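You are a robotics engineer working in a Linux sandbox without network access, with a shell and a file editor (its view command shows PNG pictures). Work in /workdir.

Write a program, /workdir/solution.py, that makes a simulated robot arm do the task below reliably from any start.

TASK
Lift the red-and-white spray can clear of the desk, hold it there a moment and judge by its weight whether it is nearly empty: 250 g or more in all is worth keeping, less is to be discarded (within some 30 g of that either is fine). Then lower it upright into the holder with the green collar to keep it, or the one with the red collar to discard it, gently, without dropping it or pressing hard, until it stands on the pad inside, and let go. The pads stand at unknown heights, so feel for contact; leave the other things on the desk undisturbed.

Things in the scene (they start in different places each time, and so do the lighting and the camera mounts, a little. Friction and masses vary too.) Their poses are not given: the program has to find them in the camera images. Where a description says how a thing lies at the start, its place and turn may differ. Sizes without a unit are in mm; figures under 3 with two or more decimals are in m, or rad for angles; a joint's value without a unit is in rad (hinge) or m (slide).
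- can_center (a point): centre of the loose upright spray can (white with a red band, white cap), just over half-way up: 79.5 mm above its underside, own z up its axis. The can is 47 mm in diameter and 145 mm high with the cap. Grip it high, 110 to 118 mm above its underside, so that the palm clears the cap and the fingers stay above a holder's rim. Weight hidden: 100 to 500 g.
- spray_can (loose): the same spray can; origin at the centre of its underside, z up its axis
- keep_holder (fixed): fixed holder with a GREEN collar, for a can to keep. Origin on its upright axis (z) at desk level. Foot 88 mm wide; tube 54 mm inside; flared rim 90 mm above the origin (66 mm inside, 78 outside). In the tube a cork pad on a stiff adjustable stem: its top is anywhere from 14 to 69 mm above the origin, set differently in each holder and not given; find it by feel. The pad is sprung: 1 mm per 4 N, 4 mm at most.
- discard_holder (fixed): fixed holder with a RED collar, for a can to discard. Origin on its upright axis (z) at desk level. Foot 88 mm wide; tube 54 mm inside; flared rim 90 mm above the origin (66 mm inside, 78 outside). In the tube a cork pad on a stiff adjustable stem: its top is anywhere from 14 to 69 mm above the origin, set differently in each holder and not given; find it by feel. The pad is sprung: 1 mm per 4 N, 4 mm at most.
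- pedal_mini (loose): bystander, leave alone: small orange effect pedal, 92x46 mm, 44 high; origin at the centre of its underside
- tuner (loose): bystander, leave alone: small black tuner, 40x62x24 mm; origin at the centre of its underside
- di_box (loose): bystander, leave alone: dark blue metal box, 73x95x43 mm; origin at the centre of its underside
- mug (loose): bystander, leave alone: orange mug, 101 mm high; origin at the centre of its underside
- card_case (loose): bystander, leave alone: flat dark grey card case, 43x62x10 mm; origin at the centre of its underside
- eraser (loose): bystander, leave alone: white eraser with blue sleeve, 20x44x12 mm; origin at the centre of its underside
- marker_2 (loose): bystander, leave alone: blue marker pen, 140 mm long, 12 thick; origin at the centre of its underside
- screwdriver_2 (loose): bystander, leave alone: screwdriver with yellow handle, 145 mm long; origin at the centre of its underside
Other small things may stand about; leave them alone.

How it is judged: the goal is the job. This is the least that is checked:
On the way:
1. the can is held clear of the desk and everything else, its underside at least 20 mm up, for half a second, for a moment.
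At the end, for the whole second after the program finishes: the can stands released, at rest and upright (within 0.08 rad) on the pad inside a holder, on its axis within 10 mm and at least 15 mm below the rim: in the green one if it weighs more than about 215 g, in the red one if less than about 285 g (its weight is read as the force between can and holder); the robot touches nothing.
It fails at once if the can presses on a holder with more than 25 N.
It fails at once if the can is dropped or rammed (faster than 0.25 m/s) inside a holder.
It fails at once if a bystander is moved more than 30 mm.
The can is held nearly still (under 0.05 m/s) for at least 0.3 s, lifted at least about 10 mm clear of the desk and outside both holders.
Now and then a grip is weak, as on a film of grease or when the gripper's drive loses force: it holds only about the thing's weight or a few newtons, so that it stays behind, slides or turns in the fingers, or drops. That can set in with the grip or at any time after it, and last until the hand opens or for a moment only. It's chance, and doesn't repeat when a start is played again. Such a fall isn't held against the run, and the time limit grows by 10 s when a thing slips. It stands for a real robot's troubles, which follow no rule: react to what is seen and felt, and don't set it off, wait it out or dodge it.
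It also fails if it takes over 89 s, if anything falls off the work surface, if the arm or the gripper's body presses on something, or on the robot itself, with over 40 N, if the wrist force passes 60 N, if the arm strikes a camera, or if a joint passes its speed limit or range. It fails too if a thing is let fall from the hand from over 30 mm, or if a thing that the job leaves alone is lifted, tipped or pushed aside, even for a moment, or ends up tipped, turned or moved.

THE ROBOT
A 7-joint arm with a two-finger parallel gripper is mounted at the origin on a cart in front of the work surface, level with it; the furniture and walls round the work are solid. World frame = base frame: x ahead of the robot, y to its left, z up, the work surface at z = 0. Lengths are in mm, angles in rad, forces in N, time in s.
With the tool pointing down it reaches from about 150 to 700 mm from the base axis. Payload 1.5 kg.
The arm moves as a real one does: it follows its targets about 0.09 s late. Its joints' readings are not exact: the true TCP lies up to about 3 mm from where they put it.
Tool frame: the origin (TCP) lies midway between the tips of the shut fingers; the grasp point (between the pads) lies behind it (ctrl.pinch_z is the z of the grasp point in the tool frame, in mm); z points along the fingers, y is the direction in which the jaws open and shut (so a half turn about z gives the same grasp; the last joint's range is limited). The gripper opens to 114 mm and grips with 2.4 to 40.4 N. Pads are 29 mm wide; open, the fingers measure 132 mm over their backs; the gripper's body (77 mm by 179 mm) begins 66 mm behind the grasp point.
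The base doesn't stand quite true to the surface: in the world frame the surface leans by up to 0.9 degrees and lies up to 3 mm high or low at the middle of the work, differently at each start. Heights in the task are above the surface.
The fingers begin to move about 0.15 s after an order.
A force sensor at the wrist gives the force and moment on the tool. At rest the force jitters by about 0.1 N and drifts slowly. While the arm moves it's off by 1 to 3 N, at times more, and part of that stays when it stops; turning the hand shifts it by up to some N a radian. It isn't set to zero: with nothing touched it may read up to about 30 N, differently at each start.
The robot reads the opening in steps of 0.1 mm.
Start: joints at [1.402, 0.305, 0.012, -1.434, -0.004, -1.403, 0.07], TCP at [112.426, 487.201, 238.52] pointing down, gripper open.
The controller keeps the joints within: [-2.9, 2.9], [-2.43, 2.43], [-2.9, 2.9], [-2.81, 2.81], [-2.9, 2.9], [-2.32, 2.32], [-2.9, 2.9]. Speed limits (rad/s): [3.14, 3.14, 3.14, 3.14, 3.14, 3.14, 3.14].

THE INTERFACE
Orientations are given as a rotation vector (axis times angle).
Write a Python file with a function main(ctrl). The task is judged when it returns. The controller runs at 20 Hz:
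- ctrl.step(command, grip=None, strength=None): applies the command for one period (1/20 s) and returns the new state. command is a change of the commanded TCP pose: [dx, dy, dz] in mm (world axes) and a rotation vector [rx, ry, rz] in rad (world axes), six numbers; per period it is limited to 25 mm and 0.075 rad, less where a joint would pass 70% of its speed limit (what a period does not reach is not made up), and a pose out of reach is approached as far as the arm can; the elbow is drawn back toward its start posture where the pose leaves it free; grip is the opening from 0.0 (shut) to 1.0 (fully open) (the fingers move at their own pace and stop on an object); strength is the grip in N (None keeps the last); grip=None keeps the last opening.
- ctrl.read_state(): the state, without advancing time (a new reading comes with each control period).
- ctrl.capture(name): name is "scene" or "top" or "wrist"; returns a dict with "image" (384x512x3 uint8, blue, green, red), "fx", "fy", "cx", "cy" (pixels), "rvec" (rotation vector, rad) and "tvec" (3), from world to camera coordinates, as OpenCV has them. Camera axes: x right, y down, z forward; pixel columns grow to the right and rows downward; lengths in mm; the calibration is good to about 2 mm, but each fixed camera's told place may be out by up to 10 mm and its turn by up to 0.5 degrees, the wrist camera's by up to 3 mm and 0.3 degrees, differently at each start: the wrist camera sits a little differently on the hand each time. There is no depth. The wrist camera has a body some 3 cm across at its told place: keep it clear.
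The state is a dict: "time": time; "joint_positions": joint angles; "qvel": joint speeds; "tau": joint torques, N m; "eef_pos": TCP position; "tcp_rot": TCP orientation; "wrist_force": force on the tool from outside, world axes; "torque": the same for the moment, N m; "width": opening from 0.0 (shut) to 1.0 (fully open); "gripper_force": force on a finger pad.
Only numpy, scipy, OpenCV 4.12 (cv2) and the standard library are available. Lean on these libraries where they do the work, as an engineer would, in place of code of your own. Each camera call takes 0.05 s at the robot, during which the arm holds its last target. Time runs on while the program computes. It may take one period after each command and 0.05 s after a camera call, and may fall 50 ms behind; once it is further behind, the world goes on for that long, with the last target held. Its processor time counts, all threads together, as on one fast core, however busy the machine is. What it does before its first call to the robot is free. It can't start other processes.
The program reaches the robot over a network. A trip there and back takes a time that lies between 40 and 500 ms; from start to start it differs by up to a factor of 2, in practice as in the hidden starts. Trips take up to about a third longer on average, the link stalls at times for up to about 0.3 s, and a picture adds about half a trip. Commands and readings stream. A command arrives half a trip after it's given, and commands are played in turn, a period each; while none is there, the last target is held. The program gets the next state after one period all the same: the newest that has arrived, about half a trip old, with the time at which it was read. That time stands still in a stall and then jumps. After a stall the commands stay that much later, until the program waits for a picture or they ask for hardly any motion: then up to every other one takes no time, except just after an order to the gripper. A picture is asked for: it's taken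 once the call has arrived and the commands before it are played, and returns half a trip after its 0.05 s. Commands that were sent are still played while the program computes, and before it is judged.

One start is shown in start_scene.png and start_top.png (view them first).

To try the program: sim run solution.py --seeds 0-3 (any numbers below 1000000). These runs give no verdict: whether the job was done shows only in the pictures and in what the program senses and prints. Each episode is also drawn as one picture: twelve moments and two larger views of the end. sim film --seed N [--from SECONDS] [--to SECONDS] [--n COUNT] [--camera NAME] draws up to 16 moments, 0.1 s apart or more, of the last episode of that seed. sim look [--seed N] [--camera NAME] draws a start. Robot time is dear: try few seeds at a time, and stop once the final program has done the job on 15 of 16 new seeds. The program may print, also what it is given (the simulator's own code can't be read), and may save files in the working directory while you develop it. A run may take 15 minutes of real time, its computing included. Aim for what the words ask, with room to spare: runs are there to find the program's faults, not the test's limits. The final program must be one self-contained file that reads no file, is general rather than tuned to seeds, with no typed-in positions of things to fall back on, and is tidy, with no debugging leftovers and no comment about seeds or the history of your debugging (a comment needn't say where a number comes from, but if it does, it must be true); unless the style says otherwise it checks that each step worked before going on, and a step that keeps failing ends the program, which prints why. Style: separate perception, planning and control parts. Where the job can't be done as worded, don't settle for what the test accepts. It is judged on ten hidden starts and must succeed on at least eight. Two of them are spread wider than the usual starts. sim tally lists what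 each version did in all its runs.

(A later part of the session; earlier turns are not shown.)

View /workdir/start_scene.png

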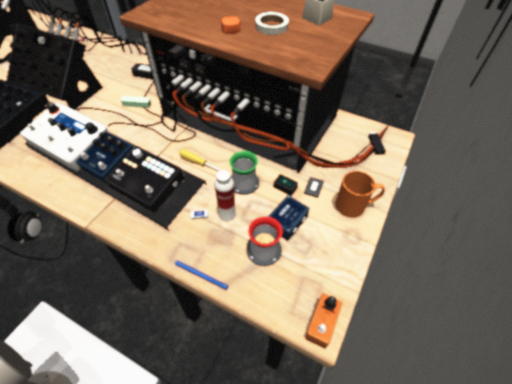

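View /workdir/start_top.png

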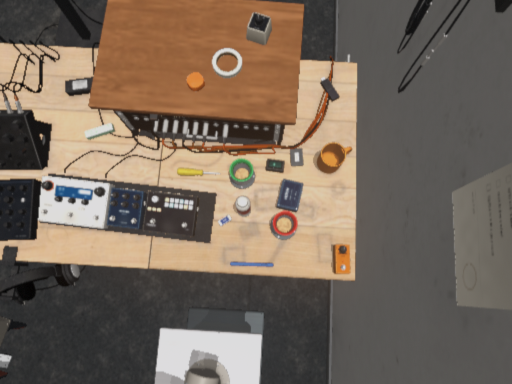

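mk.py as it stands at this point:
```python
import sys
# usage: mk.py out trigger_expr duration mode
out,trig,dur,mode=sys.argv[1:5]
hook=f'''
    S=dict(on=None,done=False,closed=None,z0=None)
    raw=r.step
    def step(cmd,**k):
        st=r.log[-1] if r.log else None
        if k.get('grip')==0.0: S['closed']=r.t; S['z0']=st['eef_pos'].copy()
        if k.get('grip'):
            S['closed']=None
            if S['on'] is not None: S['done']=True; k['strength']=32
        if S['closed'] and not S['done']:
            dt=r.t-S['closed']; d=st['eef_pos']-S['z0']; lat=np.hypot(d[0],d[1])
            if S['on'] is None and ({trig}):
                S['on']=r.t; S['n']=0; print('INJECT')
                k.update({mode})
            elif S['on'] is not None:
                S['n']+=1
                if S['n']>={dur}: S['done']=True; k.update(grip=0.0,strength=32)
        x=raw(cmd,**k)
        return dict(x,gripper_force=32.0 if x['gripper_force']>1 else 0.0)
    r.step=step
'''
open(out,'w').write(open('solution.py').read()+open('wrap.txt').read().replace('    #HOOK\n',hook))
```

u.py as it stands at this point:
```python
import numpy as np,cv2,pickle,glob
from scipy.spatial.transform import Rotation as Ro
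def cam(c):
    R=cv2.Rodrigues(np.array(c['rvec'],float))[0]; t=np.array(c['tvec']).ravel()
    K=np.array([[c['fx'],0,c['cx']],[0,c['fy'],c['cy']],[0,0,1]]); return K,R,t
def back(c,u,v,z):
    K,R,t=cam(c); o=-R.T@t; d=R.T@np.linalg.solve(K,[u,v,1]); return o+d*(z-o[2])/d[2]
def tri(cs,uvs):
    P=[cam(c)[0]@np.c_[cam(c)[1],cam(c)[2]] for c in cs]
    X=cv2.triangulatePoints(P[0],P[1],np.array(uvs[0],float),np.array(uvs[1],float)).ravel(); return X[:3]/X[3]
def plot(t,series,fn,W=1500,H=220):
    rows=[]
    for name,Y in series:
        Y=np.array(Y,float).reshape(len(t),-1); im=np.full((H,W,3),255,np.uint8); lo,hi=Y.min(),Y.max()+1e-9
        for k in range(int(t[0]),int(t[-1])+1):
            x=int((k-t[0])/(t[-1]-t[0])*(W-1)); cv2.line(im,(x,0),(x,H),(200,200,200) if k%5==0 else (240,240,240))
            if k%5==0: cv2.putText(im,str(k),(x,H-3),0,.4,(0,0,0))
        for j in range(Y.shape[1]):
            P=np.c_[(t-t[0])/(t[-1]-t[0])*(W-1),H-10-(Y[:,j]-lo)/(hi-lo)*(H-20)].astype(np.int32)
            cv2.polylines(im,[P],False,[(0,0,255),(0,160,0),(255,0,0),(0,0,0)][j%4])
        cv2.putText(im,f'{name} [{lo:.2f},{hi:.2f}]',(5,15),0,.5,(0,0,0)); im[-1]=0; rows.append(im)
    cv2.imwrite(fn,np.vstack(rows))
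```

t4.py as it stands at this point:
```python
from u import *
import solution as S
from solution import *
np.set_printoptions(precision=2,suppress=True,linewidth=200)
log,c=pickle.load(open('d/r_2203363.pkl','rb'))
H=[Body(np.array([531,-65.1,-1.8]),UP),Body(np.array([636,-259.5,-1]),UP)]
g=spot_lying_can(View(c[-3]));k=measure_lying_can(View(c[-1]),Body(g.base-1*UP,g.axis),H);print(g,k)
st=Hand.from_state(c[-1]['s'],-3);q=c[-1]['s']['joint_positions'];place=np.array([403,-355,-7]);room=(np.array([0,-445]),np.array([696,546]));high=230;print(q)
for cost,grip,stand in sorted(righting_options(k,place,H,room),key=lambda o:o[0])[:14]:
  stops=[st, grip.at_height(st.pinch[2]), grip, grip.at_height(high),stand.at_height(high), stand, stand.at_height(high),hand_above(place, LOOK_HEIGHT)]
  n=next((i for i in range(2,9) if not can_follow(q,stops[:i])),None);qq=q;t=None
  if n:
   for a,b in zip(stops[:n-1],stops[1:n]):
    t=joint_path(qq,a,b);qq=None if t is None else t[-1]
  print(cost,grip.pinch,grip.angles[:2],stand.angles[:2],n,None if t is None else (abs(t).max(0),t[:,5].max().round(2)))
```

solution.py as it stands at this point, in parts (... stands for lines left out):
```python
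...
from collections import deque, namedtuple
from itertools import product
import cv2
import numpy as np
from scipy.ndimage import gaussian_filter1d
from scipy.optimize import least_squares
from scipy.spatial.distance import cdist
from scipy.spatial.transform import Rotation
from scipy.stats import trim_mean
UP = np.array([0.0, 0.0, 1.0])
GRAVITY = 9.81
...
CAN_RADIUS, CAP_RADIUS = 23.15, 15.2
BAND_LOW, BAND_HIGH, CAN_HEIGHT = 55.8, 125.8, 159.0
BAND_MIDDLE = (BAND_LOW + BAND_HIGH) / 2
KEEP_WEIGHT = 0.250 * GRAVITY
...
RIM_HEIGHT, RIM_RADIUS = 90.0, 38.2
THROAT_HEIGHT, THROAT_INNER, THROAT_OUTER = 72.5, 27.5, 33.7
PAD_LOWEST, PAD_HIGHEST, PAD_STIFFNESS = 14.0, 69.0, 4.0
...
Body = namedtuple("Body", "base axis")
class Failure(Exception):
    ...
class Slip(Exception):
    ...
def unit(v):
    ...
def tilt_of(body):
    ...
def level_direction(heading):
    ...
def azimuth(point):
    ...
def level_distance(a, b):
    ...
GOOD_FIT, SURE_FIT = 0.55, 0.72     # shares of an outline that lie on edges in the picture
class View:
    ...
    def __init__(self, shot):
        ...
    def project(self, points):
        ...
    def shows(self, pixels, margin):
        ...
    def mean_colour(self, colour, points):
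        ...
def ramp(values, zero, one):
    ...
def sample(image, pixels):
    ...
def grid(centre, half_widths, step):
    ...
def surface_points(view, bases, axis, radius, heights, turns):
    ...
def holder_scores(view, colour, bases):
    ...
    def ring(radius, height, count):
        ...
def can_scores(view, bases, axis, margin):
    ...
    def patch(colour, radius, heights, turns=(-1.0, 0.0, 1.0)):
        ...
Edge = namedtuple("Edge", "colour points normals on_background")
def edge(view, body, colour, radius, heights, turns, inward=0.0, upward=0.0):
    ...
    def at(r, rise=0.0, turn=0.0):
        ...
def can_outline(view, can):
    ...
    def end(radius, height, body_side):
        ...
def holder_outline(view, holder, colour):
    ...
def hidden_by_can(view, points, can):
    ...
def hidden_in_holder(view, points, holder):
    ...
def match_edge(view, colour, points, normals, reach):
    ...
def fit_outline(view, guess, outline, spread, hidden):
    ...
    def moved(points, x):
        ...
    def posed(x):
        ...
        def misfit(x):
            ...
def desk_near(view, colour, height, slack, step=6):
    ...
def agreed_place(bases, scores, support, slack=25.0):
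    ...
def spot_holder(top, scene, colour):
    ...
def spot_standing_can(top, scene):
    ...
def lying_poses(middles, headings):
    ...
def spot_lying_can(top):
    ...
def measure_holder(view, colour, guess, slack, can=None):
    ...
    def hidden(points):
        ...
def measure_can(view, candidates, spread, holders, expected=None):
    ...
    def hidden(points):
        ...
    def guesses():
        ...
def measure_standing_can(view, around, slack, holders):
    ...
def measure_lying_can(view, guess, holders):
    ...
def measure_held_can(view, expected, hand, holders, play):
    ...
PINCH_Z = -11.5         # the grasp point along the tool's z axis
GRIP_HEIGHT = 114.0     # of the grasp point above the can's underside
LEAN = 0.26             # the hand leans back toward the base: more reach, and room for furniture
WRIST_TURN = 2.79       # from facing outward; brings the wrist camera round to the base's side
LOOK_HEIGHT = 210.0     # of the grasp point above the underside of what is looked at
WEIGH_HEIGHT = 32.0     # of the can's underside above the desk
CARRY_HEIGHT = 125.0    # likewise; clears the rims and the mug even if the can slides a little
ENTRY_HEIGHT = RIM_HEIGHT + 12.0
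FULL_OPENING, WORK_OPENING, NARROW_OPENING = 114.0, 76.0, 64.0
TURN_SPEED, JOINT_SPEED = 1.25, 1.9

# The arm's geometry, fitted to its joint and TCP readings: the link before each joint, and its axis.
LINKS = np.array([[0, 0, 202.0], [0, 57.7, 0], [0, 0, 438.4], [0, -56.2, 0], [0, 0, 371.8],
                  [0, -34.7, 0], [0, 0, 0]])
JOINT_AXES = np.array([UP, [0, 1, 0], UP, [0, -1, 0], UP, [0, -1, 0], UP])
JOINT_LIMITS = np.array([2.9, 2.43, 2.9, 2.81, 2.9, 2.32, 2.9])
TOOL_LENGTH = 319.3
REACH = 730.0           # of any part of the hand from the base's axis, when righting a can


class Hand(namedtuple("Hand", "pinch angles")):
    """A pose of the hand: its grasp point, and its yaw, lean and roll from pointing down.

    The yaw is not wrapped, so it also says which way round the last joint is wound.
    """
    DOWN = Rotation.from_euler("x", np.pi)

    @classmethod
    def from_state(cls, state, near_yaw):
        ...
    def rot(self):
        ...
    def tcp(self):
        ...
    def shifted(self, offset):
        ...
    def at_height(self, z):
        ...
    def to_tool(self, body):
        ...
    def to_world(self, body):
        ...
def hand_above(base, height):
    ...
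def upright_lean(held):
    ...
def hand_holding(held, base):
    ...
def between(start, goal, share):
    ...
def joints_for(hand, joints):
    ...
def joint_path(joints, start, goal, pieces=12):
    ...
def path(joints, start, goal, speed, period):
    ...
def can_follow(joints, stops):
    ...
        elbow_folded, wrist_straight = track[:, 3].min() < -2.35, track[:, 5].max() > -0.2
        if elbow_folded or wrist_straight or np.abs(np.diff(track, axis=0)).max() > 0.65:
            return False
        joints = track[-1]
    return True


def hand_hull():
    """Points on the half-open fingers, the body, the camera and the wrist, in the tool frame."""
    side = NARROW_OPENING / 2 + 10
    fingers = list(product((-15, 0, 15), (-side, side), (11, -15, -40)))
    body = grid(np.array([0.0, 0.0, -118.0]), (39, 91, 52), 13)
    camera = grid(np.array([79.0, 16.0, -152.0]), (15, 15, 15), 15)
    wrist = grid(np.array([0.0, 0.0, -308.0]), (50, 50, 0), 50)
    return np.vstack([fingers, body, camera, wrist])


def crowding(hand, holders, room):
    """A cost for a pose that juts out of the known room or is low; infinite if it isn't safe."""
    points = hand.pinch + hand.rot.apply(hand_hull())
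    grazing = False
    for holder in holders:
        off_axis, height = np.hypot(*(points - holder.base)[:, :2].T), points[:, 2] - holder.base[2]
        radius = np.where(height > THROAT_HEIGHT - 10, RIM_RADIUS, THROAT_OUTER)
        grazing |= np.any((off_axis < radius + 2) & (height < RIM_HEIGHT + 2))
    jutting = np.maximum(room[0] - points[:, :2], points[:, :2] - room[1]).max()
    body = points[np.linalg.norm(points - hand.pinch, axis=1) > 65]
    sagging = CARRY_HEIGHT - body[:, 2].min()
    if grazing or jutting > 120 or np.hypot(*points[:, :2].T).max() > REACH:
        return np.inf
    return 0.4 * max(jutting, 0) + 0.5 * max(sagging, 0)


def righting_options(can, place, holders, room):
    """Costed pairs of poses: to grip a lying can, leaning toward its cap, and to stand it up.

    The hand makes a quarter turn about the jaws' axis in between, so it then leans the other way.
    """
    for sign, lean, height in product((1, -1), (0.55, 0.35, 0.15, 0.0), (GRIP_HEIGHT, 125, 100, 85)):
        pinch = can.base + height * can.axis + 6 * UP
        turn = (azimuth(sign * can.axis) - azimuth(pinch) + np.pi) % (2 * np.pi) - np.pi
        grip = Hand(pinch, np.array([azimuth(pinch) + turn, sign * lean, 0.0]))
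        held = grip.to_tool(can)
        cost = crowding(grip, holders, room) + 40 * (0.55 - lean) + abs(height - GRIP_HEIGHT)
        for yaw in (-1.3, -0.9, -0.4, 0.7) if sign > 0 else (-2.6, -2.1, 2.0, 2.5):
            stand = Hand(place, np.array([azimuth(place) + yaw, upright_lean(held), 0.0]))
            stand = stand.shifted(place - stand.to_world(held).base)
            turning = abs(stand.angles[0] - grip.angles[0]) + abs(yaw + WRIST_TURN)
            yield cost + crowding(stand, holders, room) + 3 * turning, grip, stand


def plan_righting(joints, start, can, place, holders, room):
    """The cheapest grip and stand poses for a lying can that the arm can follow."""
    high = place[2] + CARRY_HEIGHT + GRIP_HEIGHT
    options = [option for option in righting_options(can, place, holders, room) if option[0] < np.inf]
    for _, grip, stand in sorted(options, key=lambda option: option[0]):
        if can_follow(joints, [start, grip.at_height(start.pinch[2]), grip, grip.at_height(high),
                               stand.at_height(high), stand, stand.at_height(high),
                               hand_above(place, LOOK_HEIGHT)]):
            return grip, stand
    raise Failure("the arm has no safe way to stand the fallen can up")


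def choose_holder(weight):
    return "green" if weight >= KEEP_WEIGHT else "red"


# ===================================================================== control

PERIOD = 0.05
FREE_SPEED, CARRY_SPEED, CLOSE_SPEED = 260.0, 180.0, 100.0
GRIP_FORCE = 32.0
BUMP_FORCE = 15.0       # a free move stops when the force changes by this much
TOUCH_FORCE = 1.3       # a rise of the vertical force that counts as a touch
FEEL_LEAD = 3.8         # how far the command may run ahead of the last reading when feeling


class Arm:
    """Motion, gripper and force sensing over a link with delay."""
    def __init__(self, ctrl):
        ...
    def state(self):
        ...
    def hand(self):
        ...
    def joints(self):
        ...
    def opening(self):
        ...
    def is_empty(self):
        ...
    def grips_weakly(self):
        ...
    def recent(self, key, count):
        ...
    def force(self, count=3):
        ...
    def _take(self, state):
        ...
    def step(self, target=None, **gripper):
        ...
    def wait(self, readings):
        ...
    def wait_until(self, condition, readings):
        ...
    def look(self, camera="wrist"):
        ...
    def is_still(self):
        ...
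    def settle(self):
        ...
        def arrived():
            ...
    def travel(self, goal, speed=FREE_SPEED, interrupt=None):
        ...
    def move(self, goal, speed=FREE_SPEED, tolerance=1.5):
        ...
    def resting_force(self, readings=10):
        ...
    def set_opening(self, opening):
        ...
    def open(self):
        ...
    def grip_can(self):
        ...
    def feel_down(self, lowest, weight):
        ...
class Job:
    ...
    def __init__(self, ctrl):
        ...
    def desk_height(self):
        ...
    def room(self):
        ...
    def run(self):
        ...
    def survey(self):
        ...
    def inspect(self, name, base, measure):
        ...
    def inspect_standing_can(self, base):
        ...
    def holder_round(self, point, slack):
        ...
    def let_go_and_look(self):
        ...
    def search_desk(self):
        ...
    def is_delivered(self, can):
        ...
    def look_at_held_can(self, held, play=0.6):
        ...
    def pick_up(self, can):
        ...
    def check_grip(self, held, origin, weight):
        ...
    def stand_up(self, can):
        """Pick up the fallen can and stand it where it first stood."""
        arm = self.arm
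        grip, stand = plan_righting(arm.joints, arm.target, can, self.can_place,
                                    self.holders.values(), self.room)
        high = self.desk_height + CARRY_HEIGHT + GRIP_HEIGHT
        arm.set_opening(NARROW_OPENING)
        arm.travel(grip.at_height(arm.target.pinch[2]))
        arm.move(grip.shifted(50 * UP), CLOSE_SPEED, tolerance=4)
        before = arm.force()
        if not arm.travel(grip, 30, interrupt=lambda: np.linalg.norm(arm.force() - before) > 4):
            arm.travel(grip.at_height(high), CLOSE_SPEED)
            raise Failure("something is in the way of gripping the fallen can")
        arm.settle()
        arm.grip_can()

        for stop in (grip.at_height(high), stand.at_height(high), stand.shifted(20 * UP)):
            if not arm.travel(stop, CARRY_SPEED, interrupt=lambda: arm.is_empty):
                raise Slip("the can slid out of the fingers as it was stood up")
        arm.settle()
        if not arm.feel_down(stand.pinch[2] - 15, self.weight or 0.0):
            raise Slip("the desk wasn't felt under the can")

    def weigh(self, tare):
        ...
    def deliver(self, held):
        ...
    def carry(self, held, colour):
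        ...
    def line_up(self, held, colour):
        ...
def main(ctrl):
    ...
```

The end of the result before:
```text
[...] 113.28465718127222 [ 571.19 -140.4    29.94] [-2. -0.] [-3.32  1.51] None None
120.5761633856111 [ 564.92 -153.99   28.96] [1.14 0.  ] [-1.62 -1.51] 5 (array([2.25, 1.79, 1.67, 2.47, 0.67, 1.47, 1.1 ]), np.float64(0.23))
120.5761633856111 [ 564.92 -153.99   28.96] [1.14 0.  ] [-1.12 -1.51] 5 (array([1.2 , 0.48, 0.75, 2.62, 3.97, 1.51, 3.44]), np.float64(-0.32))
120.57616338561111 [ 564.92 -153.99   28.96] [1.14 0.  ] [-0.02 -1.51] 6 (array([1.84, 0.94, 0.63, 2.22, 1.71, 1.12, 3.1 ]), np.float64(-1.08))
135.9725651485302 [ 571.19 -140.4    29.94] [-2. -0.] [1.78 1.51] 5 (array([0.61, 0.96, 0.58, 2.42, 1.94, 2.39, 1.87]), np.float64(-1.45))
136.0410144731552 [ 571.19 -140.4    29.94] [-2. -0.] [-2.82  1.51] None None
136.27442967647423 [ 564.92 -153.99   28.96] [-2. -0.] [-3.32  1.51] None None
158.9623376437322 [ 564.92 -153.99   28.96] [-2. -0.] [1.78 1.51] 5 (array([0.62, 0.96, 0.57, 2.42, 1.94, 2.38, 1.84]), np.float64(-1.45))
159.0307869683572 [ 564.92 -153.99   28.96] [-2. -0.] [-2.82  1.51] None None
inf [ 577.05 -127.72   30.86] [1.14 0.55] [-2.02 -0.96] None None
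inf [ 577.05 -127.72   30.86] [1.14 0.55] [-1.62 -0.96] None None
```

```bash
cd /workdir; python3 - <<'E'
s=open('solution.py').read()
def sub(a,b):
    global s
    assert a in s,a
    s=s.replace(a,b)
def rep(a,b,new):
    global s
    i=s.index(a);j=s.index(b,i);s=s[:i]+new+s[j:]
rep("def crowding","def choose_holder",'''def crowding(hand, holders, room):
    """A cost for a pose that juts out of the known room or is low; infinite if it isn't safe."""
    points = hand.pinch + hand.rot.apply(HAND_HULL)
    for holder in holders:
        off_axis, height = np.hypot(*(points - holder.base)[:, :2].T), points[:, 2] - holder.base[2]
        radius = np.where(height > THROAT_HEIGHT - 10, RIM_RADIUS, THROAT_OUTER)
        if np.any((off_axis < radius + 2) & (height < RIM_HEIGHT + 2)):
            return np.inf
    jutting = np.maximum(room[0] - points[:, :2], points[:, :2] - room[1]).max()
    lowest = points[HAND_HULL[:, 2] < -60, 2].min() - np.mean([h.base[2] for h in holders])
    if jutting > 120 or lowest < CLUTTER_HEIGHT or np.hypot(*points[:, :2].T).max() > REACH:
        return np.inf
    return 0.4 * max(jutting, 0) + 0.5 * max(CARRY_HEIGHT - lowest, 0)


def righting_options(can, places, holders, room):
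    """Costed ways to right a lying can: a grip that leans toward its cap, and a pose to stand it.

    The hand makes a quarter turn about the jaws' axis in between, so it then leans the other way.
    """
    for sign, lean, height in product((1, -1), (0.55, 0.35, 0.15, 0.0), (GRIP_HEIGHT, 125, 100)):
        pinch = can.base + height * can.axis + 6 * UP
        turn = (azimuth(sign * can.axis) - azimuth(pinch) + np.pi) % (2 * np.pi) - np.pi
        grip = Hand(pinch, np.array([azimuth(pinch) + turn, sign * lean, 0.0]))
        held = grip.to_tool(can)
        grip_cost = crowding(grip, holders, room) + 40 * (0.55 - lean) + abs(height - GRIP_HEIGHT)
        if grip_cost == np.inf:
            continue
        yaws = (-1.7, -1.3, -0.9, -0.4, 0.3, 0.9) if sign > 0 else (-2.6, -2.1, 2.0, 2.5)
        for (rank, place), yaw in product(enumerate(places), yaws):
            stand = Hand(place, np.array([azimuth(place) + yaw, upright_lean(held), 0.0]))
            stand = stand.shifted(place - stand.to_world(held).base)
            turning = abs(stand.angles[0] - grip.angles[0]) + abs(yaw + WRIST_TURN)
            cost = grip_cost + crowding(stand, holders, room) + 3 * turning + 30 * rank
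            if cost < np.inf:
                yield cost, grip, stand


def plan_righting(joints, start, can, first_place, holders, room):
    """The cheapest grip and stand poses for a lying can that the arm can follow.

    It is stood where it first stood or, failing that, where it lies.
    """
    places = [first_place]
    here = np.r_[(can.base + 30 * can.axis)[:2], first_place[2]]
    if all(level_distance(here, holder.base) > 75 for holder in holders):
        places.append(here)
    high = first_place[2] + CARRY_HEIGHT + GRIP_HEIGHT
    for _, grip, stand in sorted(righting_options(can, places, holders, room), key=lambda o: o[0]):
        if can_follow(joints, [start, grip.at_height(start.pinch[2]), grip, grip.at_height(high),
                               stand.at_height(high), stand, stand.at_height(high),
                               hand_above(stand.pinch * (1, 1, 0), LOOK_HEIGHT)]):
            return grip, stand
    raise Failure("the arm has no safe way to stand the fallen can up")


''')
rep("def hand_hull","def crowding","")
sub('''

class Hand(''','''
# Points on the half-open fingers, the gripper's body, the camera and the wrist, from the grasp point.
HAND_HULL = np.vstack([list(product((-15, 0, 15), (-42, 42), (11, -15, -40))),
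                       grid(np.array([0.0, 0.0, -118.0]), (39, 91, 52), 13),
                       grid(np.array([79.0, 16.0, -152.0]), (15, 15, 15), 15),
                       grid(np.array([0.0, 0.0, -308.0]), (50, 50, 0), 50)])


class Hand(''')
sub("ENTRY_HEIGHT = RIM_HEIGHT + 12.0\n","ENTRY_HEIGHT = RIM_HEIGHT + 12.0\nCLUTTER_HEIGHT = 50.0   # clears the low things on the desk\n")
sub('"""Pick up the fallen can and stand it where it first stood."""','"""Pick up the fallen can and stand it on the desk."""')
open('solution.py','w').write(s)
E
sed -i 's/righting_options(k,place,/righting_options(k,[place,np.r_[(k.base+30*k.axis)[:2],-7]],/' t4.py; python3 t4.py | head -8
python3 mk.py devC.py "lat>8 and d[2]>100" 5 "grip=0.44"; sim run devC.py --seeds 110,3,120 | grep -v resting
```

```text
Body(base=array([590.52, -70.86,  23.15]), axis=array([-0.49, -0.87,  0.  ])) Body(base=array([ 529.35, -230.99,   17.41]), axis=array([0.42, 0.91, 0.07]))
[-0.17  0.27 -0.1  -1.62  0.13 -1.01  2.77]
96.18639089040911 [ 571.19 -140.4    29.94] [1.14 0.  ] [-1.62 -1.51] 5 (array([2.26, 1.79, 1.66, 2.46, 0.69, 1.48, 1.07]), np.float64(0.22))
96.18639089040911 [ 571.19 -140.4    29.94] [1.14 0.  ] [-1.12 -1.51] 5 (array([1.18, 0.48, 0.76, 2.62, 3.97, 1.51, 3.43]), np.float64(-0.31))
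96.18639089040913 [ 571.19 -140.4    29.94] [1.14 0.  ] [-2.42 -1.51] 5 (array([0.93, 0.93, 0.91, 2.28, 1.41, 2.32, 2.56]), np.float64(-0.35))
96.18639089040913 [ 571.19 -140.4    29.94] [1.14 0.  ] [-0.42 -1.51] 5 (array([1.58, 0.48, 0.76, 2.5 , 2.37, 1.48, 3.03]), np.float64(-0.8))
108.62009597449051 [ 571.19 -140.4    29.94] [1.14 0.  ] [ 0.18 -1.51] 8 (array([2.94, 0.98, 1.52, 2.42, 4.34, 1.61, 2.91]), np.float64(1.61))
125.09913505667217 [ 571.19 -140.4    29.94] [1.14 0.  ] [-0.06 -1.51] 5 (array([1.47, 0.48, 0.83, 2.44, 2.47, 1.48, 3.14]), np.float64(-0.66))
seed 110: ran (9.97 s)
  peaks (forces smoothed over 0.04 s; joint_speed as a share of its limit): {'wrist_N': 0.96, 'joint_speed': 0.27}
  printed:
      8.3 Stopped: the arm doesn't come to rest.
    d/r_2206919.pkl j7max 2.681576112825026
seed 3: ran (9.93 s)
  peaks (forces smoothed over 0.04 s; joint_speed as a share of its limit): {'wrist_N': 1.45, 'joint_speed': 0.26}
  printed:
      8.3 Stopped: the arm doesn't come to rest.
    d/r_2206918.pkl j7max 2.689213094295752
seed 120: ran (9.99 s)
  peaks (forces smoothed over 0.04 s; joint_speed as a share of its limit): {'wrist_N': 2.69, 'joint_speed': 0.28}
  printed:
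      8.3 Stopped: the arm doesn't come to rest.
    d/r_2206921.pkl j7max 2.687276599006275
seed 3 drawn, picture: /workdir/pics/film_28_3.png
seed 110 drawn, picture: /workdir/pics/film_28_110.png
seed 120 drawn, picture: /workdir/pics/film_28_120.png
3 run
```

```bash
cd /workdir; python3 -c "
from u import *
np.set_printoptions(precision=3,suppress=True,linewidth=200)
for f in ['d/r_2206918.pkl','d/r_2202123.pkl']:
  log,c=pickle.load(open(f,'rb'))
  for l in log[75:150:5]: print(round(l['time'],2),l['eef_pos'],l['qvel'],l['joint_positions'],abs(l['cmd']).max().round(3))
  print()
"
```

```text
4.49 [495.787 -63.342 206.305] [-0.246 -0.07  -0.157 -0.164 -0.022  0.256  0.793] [ 0.278  0.347 -0.575 -1.554  0.377 -1.174  2.203] 9.155
4.75 [ 484.654 -122.254  203.876] [-0.197 -0.053 -0.144 -0.143 -0.087  0.238  0.774] [ 0.22   0.331 -0.617 -1.595  0.363 -1.108  2.412] 2.188
4.99 [ 473.704 -158.944  202.449] [-0.146 -0.053  0.021 -0.07  -0.122  0.108  0.39 ] [ 0.179  0.318 -0.631 -1.621  0.34  -1.066  2.556] 0.0
5.25 [ 471.604 -167.146  202.57 ] [-0.126 -0.068  0.193 -0.037 -0.098  0.039  0.071] [ 0.144  0.301 -0.594 -1.634  0.312 -1.048  2.601] 0.0
5.5 [ 472.414 -165.512  202.946] [-0.098 -0.05   0.163 -0.021 -0.079  0.019  0.055] [ 0.116  0.285 -0.55  -1.641  0.29  -1.041  2.616] 0.0
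5.74 [ 472.394 -165.863  203.041] [-0.11  -0.038  0.132 -0.02  -0.061  0.016  0.049] [ 0.09   0.275 -0.514 -1.647  0.273 -1.037  2.628] 0.0
6.0 [ 472.157 -166.723  203.028] [-0.09  -0.03   0.113 -0.016 -0.054  0.01   0.038] [ 0.064  0.266 -0.481 -1.651  0.258 -1.034  2.639] 0.0
6.24 [ 472.13  -166.869  203.017] [-0.078 -0.027  0.102 -0.015 -0.043  0.006  0.029] [ 0.044  0.259 -0.455 -1.655  0.246 -1.032  2.648] 0.0
6.49 [ 472.155 -166.831  203.01 ] [-0.067 -0.02   0.089 -0.015 -0.037  0.005  0.028] [ 0.026  0.253 -0.432 -1.659  0.236 -1.03   2.656] 0.0
6.75 [ 472.163 -166.797  203.01 ] [-0.06  -0.017  0.076 -0.011 -0.032  0.005  0.024] [ 0.01   0.248 -0.41  -1.662  0.228 -1.029  2.663] 0.0
7.0 [ 472.166 -166.797  203.009] [-0.053 -0.018  0.067 -0.007 -0.026  0.002  0.02 ] [-0.005  0.244 -0.392 -1.664  0.22  -1.028  2.668] 0.0
7.24 [ 472.171 -166.799  203.014] [-0.05  -0.011  0.06  -0.011 -0.024  0.006  0.018] [-0.017  0.24  -0.376 -1.667  0.214 -1.027  2.673] 0.0
7.5 [ 472.166 -166.804  203.015] [-0.046 -0.012  0.056 -0.007 -0.022  0.006  0.016] [-0.029  0.236 -0.36  -1.669  0.208 -1.026  2.678] 0.0
7.75 [ 472.169 -166.798  203.011] [-0.036 -0.008  0.051 -0.006 -0.021  0.006  0.014] [-0.039  0.234 -0.348 -1.671  0.203 -1.025  2.681] 0.0
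8.0 [ 472.167 -166.799  203.013] [-0.038 -0.01   0.045 -0.008 -0.017  0.004  0.015] [-0.048  0.231 -0.336 -1.673  0.199 -1.024  2.685] 0.0

4.49 [496.971 -53.312 206.73 ] [-0.245 -0.069 -0.154 -0.162 -0.014  0.252  0.793] [ 0.295  0.347 -0.569 -1.551  0.373 -1.179  2.198] 10.116
4.75 [ 487.135 -112.172  204.29 ] [-0.199 -0.052 -0.161 -0.148 -0.084  0.248  0.814] [ 0.236  0.331 -0.611 -1.591  0.36  -1.113  2.409] 3.412
4.99 [ 475.417 -154.017  202.577] [-0.148 -0.048  0.005 -0.083 -0.106  0.137  0.479] [ 0.194  0.319 -0.633 -1.62   0.336 -1.066  2.573] 0.0
5.25 [ 471.435 -167.371  202.526] [-0.102 -0.059  0.155 -0.036 -0.082  0.044  0.071] [ 0.161  0.304 -0.611 -1.634  0.311 -1.044  2.634] 0.0
5.5 [ 472.227 -166.048  202.895] [-0.077 -0.043  0.132 -0.017 -0.066  0.018  0.044] [ 0.139  0.291 -0.574 -1.641  0.292 -1.037  2.647] 0.0
5.74 [ 472.478 -165.655  203.024] [-0.092 -0.033  0.102 -0.016 -0.05   0.015  0.046] [ 0.12   0.282 -0.546 -1.646  0.278 -1.034  2.656] 0.0
6.0 [ 472.186 -166.705  203.033] [-0.074 -0.026  0.092 -0.012 -0.046  0.009  0.033] [ 0.098  0.274 -0.519 -1.649  0.265 -1.031  2.666] 0.0
6.24 [ 472.129 -166.951  203.019] [-0.063 -0.024  0.083 -0.013 -0.037  0.006  0.024] [ 0.082  0.268 -0.498 -1.652  0.255 -1.029  2.673] 0.0
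6.49 [ 472.15  -166.93   203.011] [-0.054 -0.017  0.073 -0.012 -0.031  0.005  0.024] [ 0.068  0.263 -0.479 -1.655  0.247 -1.028  2.68 ] 0.0
6.75 [ 472.161 -166.889  203.011] [-0.048 -0.015  0.062 -0.008 -0.029  0.004  0.022] [ 0.055  0.258 -0.461 -1.658  0.239 -1.027  2.686] 0.0
7.0 [ 472.165 -166.886  203.009] [-0.043 -0.016  0.055 -0.005 -0.023  0.002  0.017] [ 0.043  0.255 -0.446 -1.66   0.232 -1.025  2.691] 0.0
7.24 [ 472.171 -166.887  203.014] [-0.04  -0.009  0.049 -0.01  -0.021  0.006  0.015] [ 0.033  0.251 -0.433 -1.662  0.227 -1.025  2.695] 0.0
7.5 [ 472.166 -166.892  203.015] [-0.037 -0.011  0.046 -0.005 -0.02   0.005  0.014] [ 0.023  0.248 -0.42  -1.664  0.222 -1.024  2.699] 0.0
8.21 [ 472.166 -166.893  203.012] [-0.002  0.001  0.001  0.004  0.    -0.001  0.   ] [ 0.009  0.244 -0.401 -1.666  0.214 -1.023  2.705] 1.196
8.46 [ 472.318 -166.902  202.854] [-0.043 -0.001  0.039 -0.    -0.002  0.001  0.002] [ 0.006  0.244 -0.398 -1.666  0.213 -1.023  2.705] 8.003
```

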